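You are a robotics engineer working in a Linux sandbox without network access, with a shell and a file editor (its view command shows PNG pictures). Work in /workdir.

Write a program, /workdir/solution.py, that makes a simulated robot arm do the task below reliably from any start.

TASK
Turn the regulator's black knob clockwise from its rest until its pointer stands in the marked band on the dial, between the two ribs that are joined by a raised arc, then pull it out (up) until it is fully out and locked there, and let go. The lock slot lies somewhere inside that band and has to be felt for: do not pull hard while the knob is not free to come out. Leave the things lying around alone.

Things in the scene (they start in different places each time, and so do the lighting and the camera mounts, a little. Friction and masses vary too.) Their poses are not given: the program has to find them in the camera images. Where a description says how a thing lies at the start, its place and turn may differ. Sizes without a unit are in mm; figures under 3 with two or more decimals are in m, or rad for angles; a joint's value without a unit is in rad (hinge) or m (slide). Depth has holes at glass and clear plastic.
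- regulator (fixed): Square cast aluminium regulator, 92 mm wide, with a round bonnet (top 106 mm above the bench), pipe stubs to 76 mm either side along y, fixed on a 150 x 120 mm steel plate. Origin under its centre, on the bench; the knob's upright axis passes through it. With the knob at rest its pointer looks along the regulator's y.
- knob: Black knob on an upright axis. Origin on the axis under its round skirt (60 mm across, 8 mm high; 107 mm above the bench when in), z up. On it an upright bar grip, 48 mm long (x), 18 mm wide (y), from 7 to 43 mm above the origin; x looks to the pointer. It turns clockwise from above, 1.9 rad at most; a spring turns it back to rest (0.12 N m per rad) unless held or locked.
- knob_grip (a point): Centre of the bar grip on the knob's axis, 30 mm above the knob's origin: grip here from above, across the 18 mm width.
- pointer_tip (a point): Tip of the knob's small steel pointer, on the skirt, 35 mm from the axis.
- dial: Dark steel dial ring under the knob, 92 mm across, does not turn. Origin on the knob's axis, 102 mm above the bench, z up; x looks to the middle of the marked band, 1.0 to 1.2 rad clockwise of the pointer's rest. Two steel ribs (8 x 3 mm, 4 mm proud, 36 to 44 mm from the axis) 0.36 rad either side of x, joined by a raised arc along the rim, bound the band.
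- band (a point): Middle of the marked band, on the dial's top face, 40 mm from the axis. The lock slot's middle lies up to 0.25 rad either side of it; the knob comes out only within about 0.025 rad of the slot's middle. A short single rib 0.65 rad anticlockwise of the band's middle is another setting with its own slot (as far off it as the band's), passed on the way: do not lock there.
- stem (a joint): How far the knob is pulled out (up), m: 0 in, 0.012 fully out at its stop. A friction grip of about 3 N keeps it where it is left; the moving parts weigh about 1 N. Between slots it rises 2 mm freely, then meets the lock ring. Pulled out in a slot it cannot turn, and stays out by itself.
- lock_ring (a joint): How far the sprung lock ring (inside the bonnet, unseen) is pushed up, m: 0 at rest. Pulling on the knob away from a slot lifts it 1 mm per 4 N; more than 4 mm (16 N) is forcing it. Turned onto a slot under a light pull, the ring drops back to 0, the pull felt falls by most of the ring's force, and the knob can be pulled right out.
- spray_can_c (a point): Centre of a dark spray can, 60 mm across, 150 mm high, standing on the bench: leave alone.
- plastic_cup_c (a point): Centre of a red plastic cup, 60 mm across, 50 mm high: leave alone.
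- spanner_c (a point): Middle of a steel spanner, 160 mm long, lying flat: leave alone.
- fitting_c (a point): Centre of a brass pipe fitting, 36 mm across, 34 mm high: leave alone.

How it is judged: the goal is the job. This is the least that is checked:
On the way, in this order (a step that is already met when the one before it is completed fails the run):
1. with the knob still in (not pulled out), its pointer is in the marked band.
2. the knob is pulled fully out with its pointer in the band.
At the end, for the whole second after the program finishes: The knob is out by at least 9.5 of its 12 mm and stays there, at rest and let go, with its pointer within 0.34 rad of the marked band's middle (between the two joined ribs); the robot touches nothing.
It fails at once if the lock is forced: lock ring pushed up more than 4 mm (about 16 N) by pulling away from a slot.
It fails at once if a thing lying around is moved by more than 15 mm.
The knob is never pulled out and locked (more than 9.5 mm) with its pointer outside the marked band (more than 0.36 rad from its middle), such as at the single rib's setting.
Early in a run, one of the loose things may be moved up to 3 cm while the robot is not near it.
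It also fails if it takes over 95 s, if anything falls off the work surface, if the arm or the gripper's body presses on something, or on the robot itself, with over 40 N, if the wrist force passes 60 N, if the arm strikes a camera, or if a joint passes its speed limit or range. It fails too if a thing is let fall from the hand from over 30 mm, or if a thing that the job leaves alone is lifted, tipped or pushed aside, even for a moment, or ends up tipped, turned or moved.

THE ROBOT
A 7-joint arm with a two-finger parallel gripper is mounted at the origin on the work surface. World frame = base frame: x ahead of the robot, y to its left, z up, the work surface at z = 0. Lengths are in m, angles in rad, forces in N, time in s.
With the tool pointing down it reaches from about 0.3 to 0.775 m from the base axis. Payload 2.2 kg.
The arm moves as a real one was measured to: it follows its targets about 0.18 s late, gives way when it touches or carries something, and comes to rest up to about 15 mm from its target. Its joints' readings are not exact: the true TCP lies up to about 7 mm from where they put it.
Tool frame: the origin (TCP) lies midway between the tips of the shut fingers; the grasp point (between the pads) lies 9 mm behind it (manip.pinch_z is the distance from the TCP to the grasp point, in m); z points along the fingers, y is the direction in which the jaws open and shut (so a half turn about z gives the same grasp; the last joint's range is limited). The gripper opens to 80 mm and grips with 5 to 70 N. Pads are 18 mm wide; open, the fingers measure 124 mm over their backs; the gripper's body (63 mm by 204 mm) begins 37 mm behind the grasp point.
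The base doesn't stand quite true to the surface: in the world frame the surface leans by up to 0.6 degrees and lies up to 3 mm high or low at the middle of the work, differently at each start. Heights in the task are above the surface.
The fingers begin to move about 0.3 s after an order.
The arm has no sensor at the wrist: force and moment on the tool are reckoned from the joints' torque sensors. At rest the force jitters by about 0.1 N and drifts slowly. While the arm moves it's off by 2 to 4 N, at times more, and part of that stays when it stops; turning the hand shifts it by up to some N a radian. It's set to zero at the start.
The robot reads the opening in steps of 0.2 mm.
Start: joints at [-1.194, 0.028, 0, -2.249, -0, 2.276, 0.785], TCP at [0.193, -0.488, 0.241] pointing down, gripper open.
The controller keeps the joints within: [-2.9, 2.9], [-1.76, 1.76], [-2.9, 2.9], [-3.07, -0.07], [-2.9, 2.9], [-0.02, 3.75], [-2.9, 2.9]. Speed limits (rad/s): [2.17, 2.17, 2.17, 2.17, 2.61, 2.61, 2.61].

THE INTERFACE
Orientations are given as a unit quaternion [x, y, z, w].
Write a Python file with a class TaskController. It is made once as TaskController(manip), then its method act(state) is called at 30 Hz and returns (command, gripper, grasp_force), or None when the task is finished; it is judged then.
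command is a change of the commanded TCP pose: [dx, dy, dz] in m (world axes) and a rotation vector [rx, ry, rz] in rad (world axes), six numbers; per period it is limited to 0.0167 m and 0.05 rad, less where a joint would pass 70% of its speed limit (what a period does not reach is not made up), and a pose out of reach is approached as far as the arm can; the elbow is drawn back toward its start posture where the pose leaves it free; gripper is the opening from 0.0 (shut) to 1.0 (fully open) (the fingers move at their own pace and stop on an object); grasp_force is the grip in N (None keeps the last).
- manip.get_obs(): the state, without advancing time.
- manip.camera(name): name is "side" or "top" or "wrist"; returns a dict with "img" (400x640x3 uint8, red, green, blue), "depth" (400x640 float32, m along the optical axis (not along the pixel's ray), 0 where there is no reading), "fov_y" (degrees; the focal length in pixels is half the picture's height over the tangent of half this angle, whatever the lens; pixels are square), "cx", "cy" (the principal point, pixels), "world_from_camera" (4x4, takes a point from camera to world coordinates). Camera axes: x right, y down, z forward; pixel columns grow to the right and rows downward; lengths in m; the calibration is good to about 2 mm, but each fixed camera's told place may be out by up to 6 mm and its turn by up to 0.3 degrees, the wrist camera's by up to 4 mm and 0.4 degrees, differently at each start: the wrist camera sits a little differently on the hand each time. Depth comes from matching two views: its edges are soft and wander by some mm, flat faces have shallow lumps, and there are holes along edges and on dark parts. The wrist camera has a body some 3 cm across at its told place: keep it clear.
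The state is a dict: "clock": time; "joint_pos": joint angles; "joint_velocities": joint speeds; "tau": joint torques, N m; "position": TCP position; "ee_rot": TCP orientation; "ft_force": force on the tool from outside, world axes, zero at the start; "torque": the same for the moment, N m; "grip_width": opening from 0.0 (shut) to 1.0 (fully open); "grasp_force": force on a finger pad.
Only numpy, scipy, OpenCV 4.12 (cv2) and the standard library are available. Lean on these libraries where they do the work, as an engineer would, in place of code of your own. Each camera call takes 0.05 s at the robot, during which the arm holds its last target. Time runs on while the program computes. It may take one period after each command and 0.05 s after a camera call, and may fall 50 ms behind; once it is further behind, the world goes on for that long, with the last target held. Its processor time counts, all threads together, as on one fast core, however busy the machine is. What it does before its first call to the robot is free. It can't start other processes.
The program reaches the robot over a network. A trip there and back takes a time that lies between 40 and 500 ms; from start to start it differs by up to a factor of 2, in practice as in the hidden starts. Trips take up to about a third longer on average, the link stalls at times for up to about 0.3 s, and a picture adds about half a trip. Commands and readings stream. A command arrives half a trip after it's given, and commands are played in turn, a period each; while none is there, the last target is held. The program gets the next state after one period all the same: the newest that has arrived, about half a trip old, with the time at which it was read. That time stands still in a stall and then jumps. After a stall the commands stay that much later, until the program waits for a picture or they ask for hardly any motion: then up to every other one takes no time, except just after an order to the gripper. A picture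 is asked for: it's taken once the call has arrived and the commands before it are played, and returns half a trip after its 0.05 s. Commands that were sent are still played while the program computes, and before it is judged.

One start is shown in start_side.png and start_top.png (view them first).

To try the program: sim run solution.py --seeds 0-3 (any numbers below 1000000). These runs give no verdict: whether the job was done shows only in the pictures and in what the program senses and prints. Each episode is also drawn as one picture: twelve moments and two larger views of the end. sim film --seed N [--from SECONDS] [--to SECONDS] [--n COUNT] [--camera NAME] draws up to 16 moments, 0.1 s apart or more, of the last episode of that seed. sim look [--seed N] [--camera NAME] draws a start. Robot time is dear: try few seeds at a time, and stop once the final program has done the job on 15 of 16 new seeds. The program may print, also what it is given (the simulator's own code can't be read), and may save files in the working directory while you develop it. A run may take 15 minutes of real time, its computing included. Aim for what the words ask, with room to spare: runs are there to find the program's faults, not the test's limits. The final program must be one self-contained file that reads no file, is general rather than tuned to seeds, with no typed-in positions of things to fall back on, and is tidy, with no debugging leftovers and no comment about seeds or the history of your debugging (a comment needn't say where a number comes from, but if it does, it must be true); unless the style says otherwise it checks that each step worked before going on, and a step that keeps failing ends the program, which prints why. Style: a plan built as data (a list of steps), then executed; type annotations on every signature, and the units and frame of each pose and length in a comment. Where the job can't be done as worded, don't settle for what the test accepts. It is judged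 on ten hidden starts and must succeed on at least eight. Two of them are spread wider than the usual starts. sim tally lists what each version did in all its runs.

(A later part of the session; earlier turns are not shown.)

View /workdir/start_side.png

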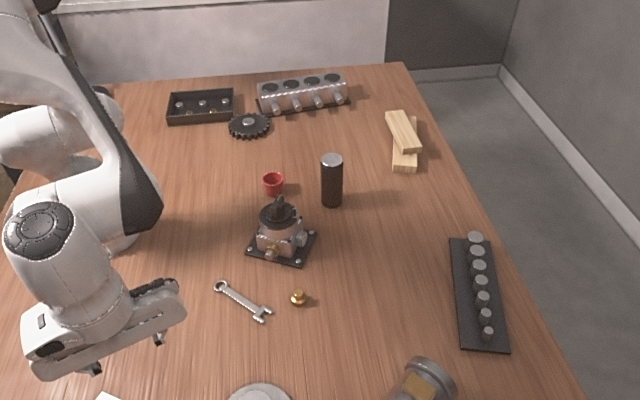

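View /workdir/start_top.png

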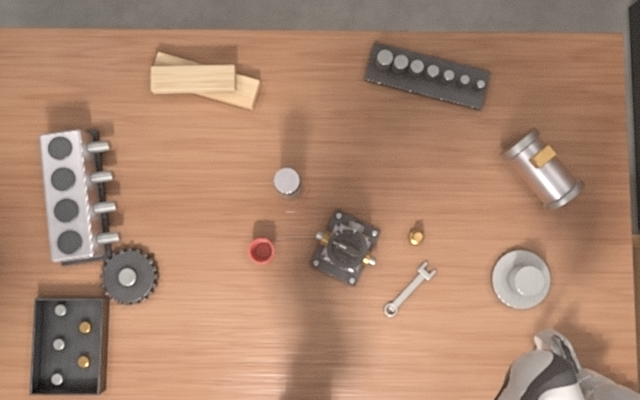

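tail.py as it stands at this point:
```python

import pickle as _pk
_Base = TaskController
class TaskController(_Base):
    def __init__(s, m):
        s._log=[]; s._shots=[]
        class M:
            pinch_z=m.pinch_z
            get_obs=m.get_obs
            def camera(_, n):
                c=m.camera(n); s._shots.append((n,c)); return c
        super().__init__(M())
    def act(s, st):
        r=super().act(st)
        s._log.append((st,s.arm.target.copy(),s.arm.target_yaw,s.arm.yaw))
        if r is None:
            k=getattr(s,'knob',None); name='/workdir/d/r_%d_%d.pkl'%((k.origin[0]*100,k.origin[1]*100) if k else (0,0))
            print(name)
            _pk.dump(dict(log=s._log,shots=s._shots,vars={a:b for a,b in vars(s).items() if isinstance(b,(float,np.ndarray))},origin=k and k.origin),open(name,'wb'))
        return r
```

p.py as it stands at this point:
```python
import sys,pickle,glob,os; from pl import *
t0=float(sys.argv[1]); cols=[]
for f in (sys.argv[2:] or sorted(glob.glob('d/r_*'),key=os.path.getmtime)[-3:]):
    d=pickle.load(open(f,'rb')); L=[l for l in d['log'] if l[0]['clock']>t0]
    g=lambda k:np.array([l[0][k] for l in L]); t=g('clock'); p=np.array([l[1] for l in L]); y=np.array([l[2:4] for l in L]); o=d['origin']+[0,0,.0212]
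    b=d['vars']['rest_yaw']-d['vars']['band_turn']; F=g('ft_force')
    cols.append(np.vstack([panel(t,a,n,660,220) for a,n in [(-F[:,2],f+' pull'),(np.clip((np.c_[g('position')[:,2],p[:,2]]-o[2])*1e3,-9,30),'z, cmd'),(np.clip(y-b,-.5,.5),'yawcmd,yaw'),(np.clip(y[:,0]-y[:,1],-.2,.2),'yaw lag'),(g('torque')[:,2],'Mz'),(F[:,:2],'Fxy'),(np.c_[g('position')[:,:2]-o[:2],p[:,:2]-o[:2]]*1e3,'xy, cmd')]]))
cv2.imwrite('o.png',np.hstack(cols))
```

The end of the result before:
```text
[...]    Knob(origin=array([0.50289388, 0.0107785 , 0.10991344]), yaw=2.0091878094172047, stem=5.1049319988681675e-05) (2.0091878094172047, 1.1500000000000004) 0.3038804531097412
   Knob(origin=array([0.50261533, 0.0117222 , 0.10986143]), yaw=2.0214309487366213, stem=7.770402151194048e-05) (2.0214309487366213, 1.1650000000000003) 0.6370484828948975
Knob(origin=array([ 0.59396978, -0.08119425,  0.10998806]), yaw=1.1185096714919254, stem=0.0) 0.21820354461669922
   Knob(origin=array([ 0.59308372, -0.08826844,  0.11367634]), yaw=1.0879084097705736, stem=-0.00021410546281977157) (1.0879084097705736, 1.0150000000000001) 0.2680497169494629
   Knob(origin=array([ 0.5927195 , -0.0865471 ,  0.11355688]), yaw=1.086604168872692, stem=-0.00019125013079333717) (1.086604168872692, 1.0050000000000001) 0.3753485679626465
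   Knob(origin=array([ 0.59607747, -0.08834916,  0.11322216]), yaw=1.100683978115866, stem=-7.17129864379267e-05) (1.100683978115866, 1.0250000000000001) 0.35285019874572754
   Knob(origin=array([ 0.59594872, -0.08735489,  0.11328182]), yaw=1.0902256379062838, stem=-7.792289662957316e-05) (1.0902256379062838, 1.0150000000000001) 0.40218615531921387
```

```bash
cd /workdir; cat solution.py tail.py > dev.py; sim run dev.py --seeds 0-2; python3 p.py 15
```

View /workdir/o.png

```text
seed 0: stopped at 0.00 s: the program stopped with an error, or used up its computing time (0.0 s)
  peaks (forces smoothed over 0.04 s; joint_speed as a share of its limit): {'wrist_N': 0.0, 'joint_speed': 0.0}
  printed:
    Traceback (most recent call last):
      File "/workdir/dev.py", line 363, in __init__
        super().__init__(M())
        ~~~~~~~~~~~~~~~~^^^^^
      File "/workdir/dev.py", line 259, in __init__
        self.arm = Arm(manip.get_obs())
                       ~~~~~~~~~~~~~^^
    TypeError: make.<locals>.<lambda>() takes 0 positional arguments but 1 was given
seed 1: stopped at 0.00 s: the program stopped with an error, or used up its computing time (0.0 s)
  peaks (forces smoothed over 0.04 s; joint_speed as a share of its limit): {'wrist_N': 0.0, 'joint_speed': 0.0}
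  printed:
    Traceback (most recent call last):
      File "/workdir/dev.py", line 363, in __init__
        super().__init__(M())
        ~~~~~~~~~~~~~~~~^^^^^
      File "/workdir/dev.py", line 259, in __init__
        self.arm = Arm(manip.get_obs())
                       ~~~~~~~~~~~~~^^
    TypeError: make.<locals>.<lambda>() takes 0 positional arguments but 1 was given
seed 2: stopped at 0.00 s: the program stopped with an error, or used up its computing time (0.0 s)
  peaks (forces smoothed over 0.04 s; joint_speed as a share of its limit): {'wrist_N': 0.0, 'joint_speed': 0.0}
  printed:
    Traceback (most recent call last):
      File "/workdir/dev.py", line 363, in __init__
        super().__init__(M())
        ~~~~~~~~~~~~~~~~^^^^^
      File "/workdir/dev.py", line 259, in __init__
        self.arm = Arm(manip.get_obs())
                       ~~~~~~~~~~~~~^^
    TypeError: make.<locals>.<lambda>() takes 0 positional arguments but 1 was given
3 run
Traceback (most recent call last):
  File "/workdir/p.py", line 8, in <module>
    cv2.imwrite('o.png',np.hstack(cols))
                        ~~~~~~~~~^^^^^^
ValueError: need at least one array to concatenate
```

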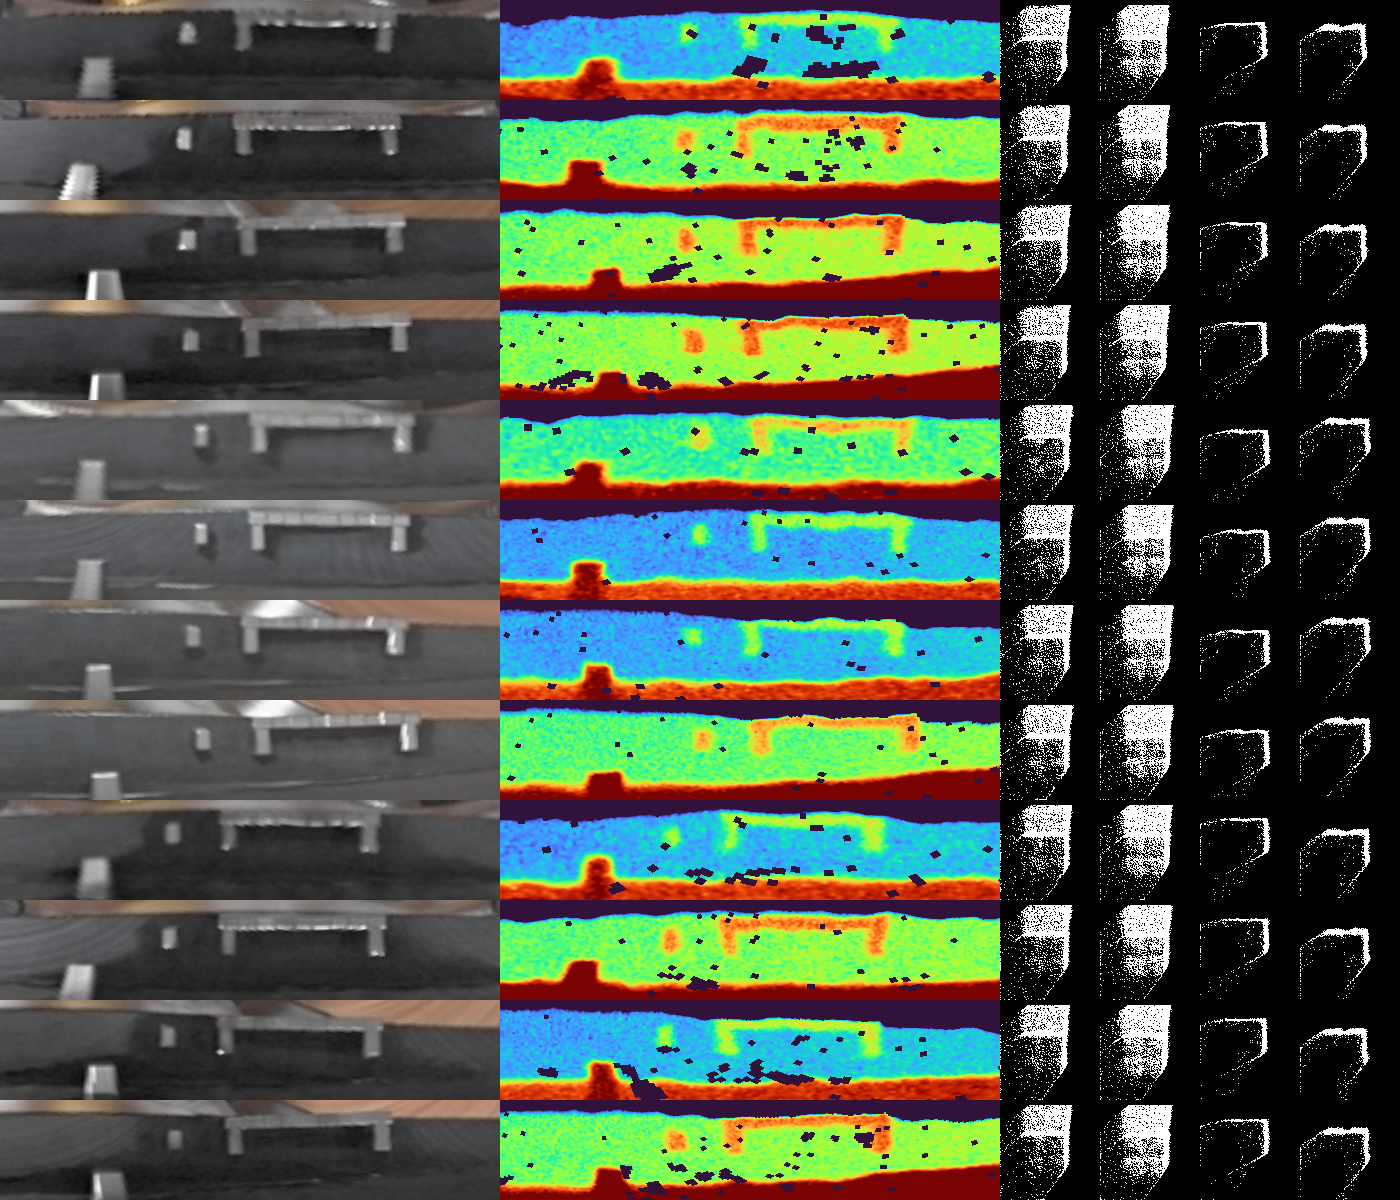

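```bash
cd /workdir; sed -i 's/get_obs=m.get_obs/get_obs=staticmethod(m.get_obs)/' tail.py; cat solution.py tail.py > dev.py; sim run dev.py --seeds 0-2; python3 p.py 15
```

View /workdir/o.png

```text
seed 0: ran (46.23 s)
  peaks (forces smoothed over 0.04 s; joint_speed as a share of its limit): {'wrist_N': 9.71, 'joint_speed': 0.43}
  printed:
    locate 0.2667
    Knob(origin=array([ 0.59340044, -0.08600206,  0.11424586]), yaw=1.0924009121275768, stem=-0.00020121595147958493) 1.0924009121275768 1.0050000000000001
    survey 3.85
    Knob(origin=array([ 0.59238993, -0.08549215,  0.11352243]), yaw=1.0930467714661145, stem=-0.00011143953275790104) (1.0930467714661145, 1.0100000000000002)
    Knob(origin=array([ 0.59586818, -0.08804585,  0.11321824]), yaw=1.1009878613374922, stem=-0.00010079878760457304) (1.1009878613374922, 1.02)
    camera error [-0.00305558 -0.00177622]
    centre 9.6333
    [-0.00257165 -0.00101765  0.01450459] 0.005757575246902347
    [-3.13864416e-04 -7.81502797e-05  6.08633146e-04] 0.0021954739001019963
    [-0.00081347  0.00026423  0.000628  ] 0.0004958986779166619 0.017701366459627325
    grasp 14.4583
    -0.015939757712761404
    turn 18.6583
    feel 44.5833
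    /workdir/d/r_59_-8.pkl
seed 1: ran (41.48 s)
  peaks (forces smoothed over 0.04 s; joint_speed as a share of its limit): {'wrist_N': 12.96, 'joint_speed': 0.44}
  printed:
    locate 0.2583
    Knob(origin=array([0.50085229, 0.01324997, 0.10984914]), yaw=2.015885153920325, stem=-3.694982469367283e-05) 2.015885153920325 1.1300000000000003
    survey 3.7167
    Knob(origin=array([0.50073927, 0.01395735, 0.10974008]), yaw=2.024570625065392, stem=2.546266257619145e-05) (2.024570625065392, 1.1400000000000001)
    Knob(origin=array([0.50276847, 0.01103997, 0.1097269 ]), yaw=2.0176941619519946, stem=-3.07857992250486e-05) (2.0176941619519946, 1.1500000000000004)
    camera error [-0.00214798  0.00172456]
    centre 8.525
    [-0.00174189  0.00045018  0.01452812] -0.00030284326913987414
    [-0.0002472  -0.00024094  0.00053641] 0.0012644535559447334
    [ 0.00030027 -0.00031732  0.00054448] 0.002904486193001432 0.017701366459627325
    grasp 13.2083
    -0.011693693760399526
    turn 17.7167
    feel 40.0167
    /workdir/d/r_50_1.pkl
seed 2: ran (45.43 s)
  peaks (forces smoothed over 0.04 s; joint_speed as a share of its limit): {'wrist_N': 12.02, 'joint_speed': 0.43}
  printed:
    locate 0.325
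    Knob(origin=array([0.48455156, 0.05223919, 0.1106666 ]), yaw=1.1692969198361094, stem=-0.00022044423402758055) 1.1692969198361094 1.0850000000000002
    survey 4.175
    Knob(origin=array([0.48355517, 0.05299716, 0.10962357]), yaw=1.1625513165473154, stem=-0.000398139287409332) (1.1625513165473154, 1.0700000000000003)
    Knob(origin=array([0.48710849, 0.0495471 , 0.10932749]), yaw=1.184543836764336, stem=-0.00019436423669611086) (1.184543836764336, 1.0900000000000003)
    camera error [-0.00369543 -0.00132459]
    centre 9.2917
    [-0.00181936  0.00029505  0.01495071] -0.0005570991377794599
    [-0.00021258 -0.00013807  0.00058585] 0.0006977224061195386
    [-8.09466844e-04  4.45013522e-05  6.92584629e-04] 0.0028895643993758213 0.017701366459627325
    grasp 14.1333
    -0.01062003538485029
    turn 18.4917
    feel 43.8
    /workdir/d/r_48_5.pkl
seed 0 drawn, picture: /workdir/pics/film_13_0.png
seed 1 drawn, picture: /workdir/pics/film_13_1.png
seed 2 drawn, picture: /workdir/pics/film_13_2.png
3 run
```

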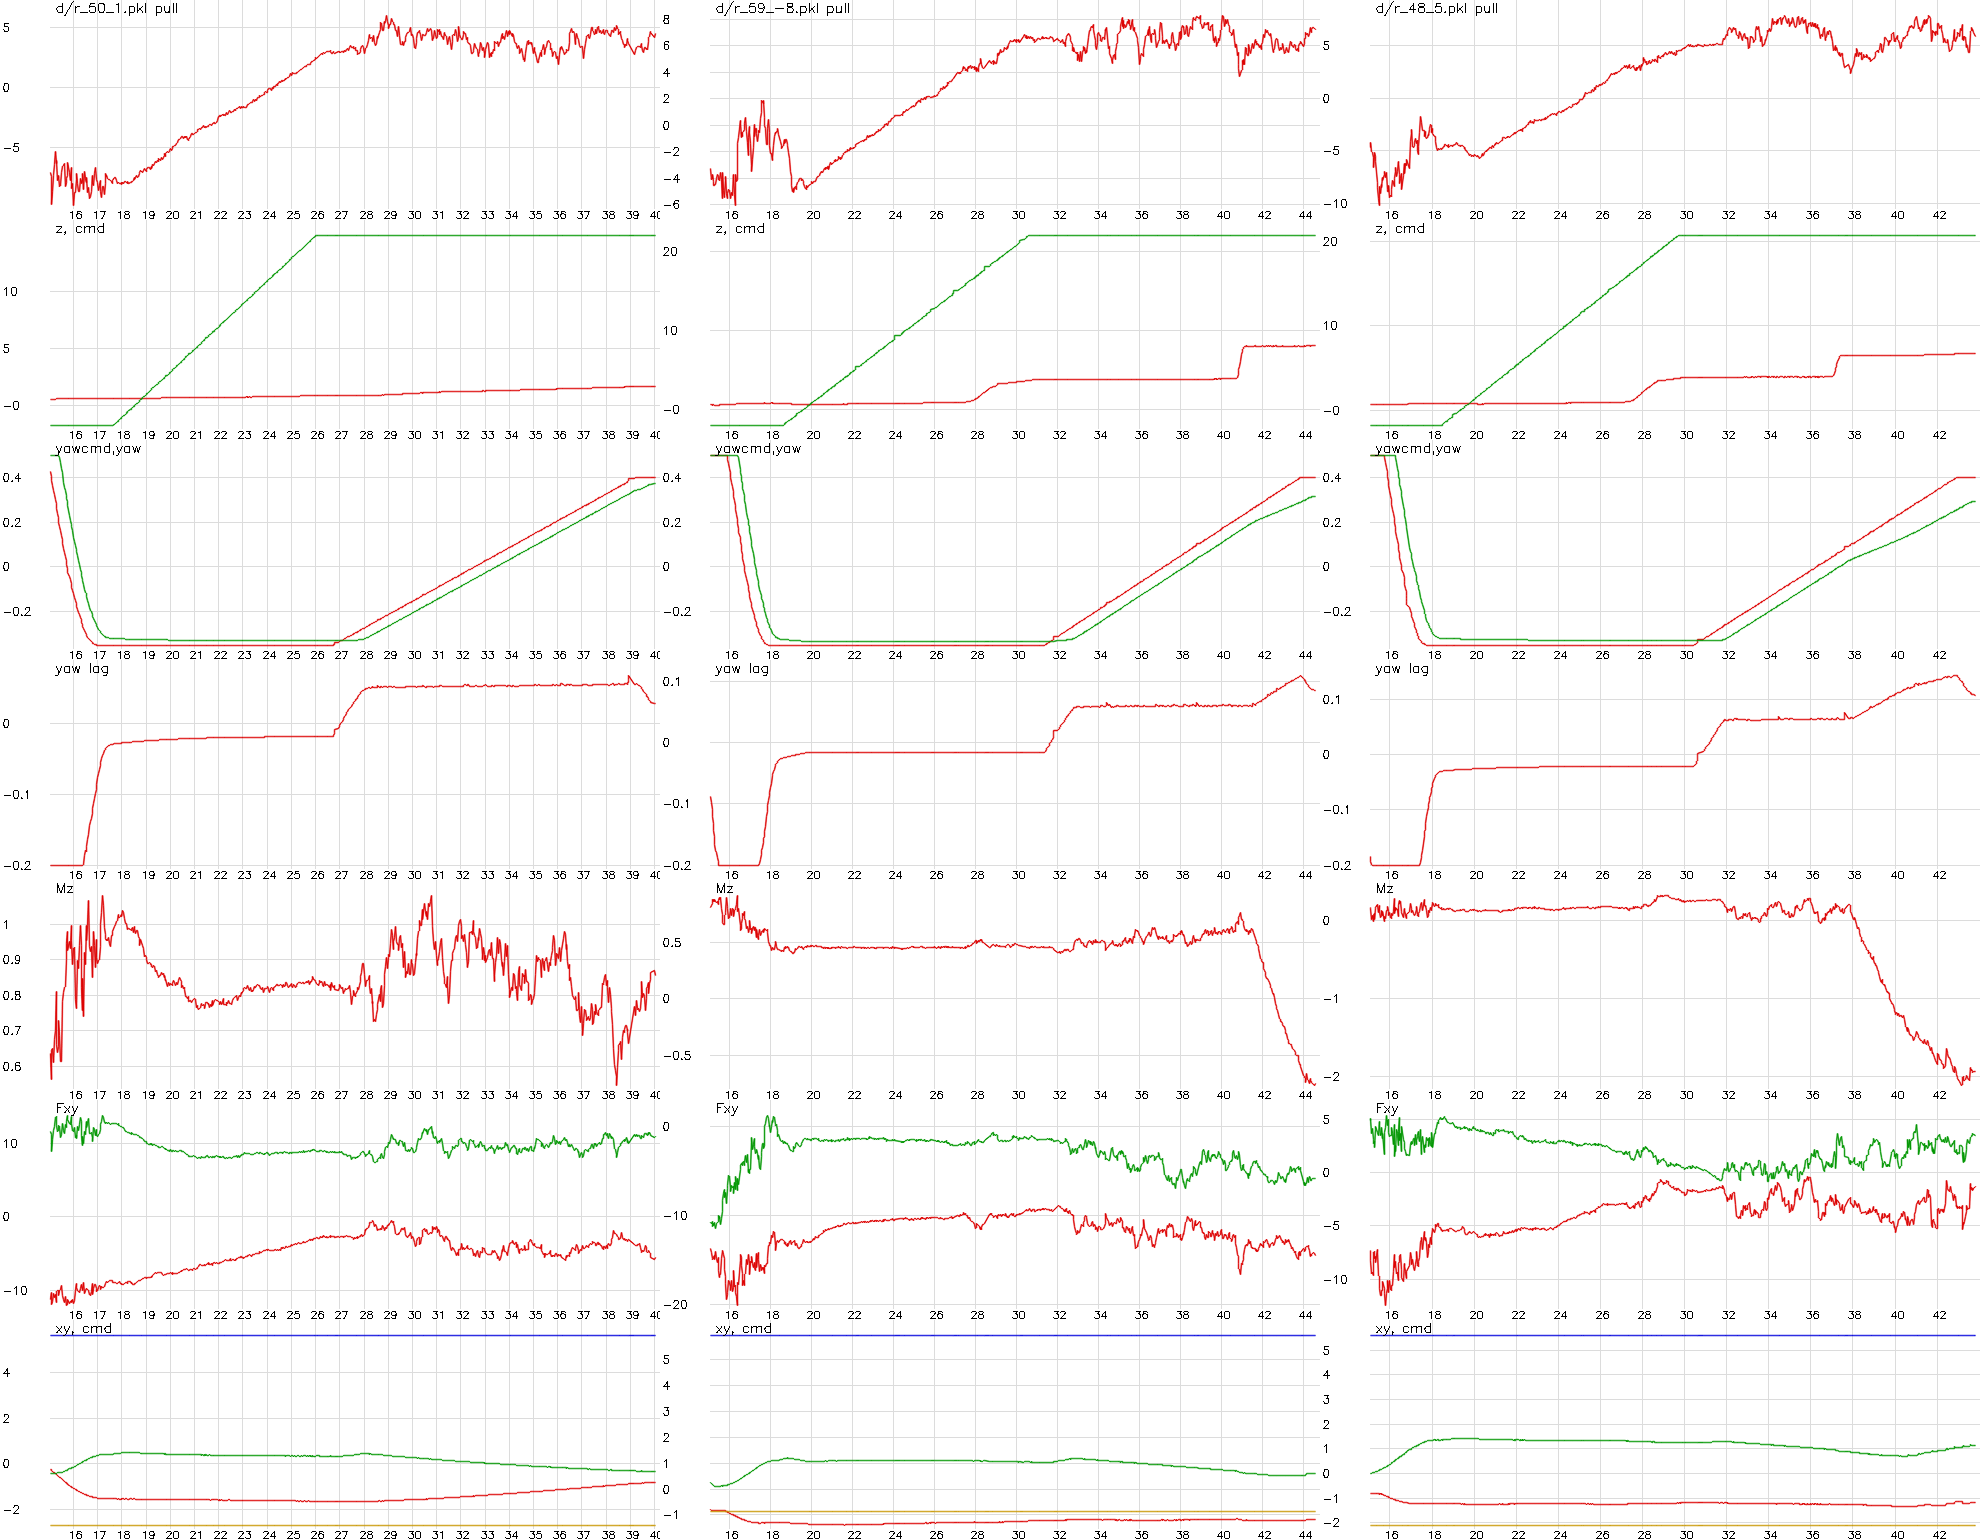

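```bash
cd /workdir; sed -i "s/if l\[0\]\['clock'\]>t0\]/if t0<l[0]['clock']<float(os.environ.get('T1',999))]/" p.py; T1=22 python3 p.py 7
```

View /workdir/o.png

View /workdir/pics/film_13_0.png

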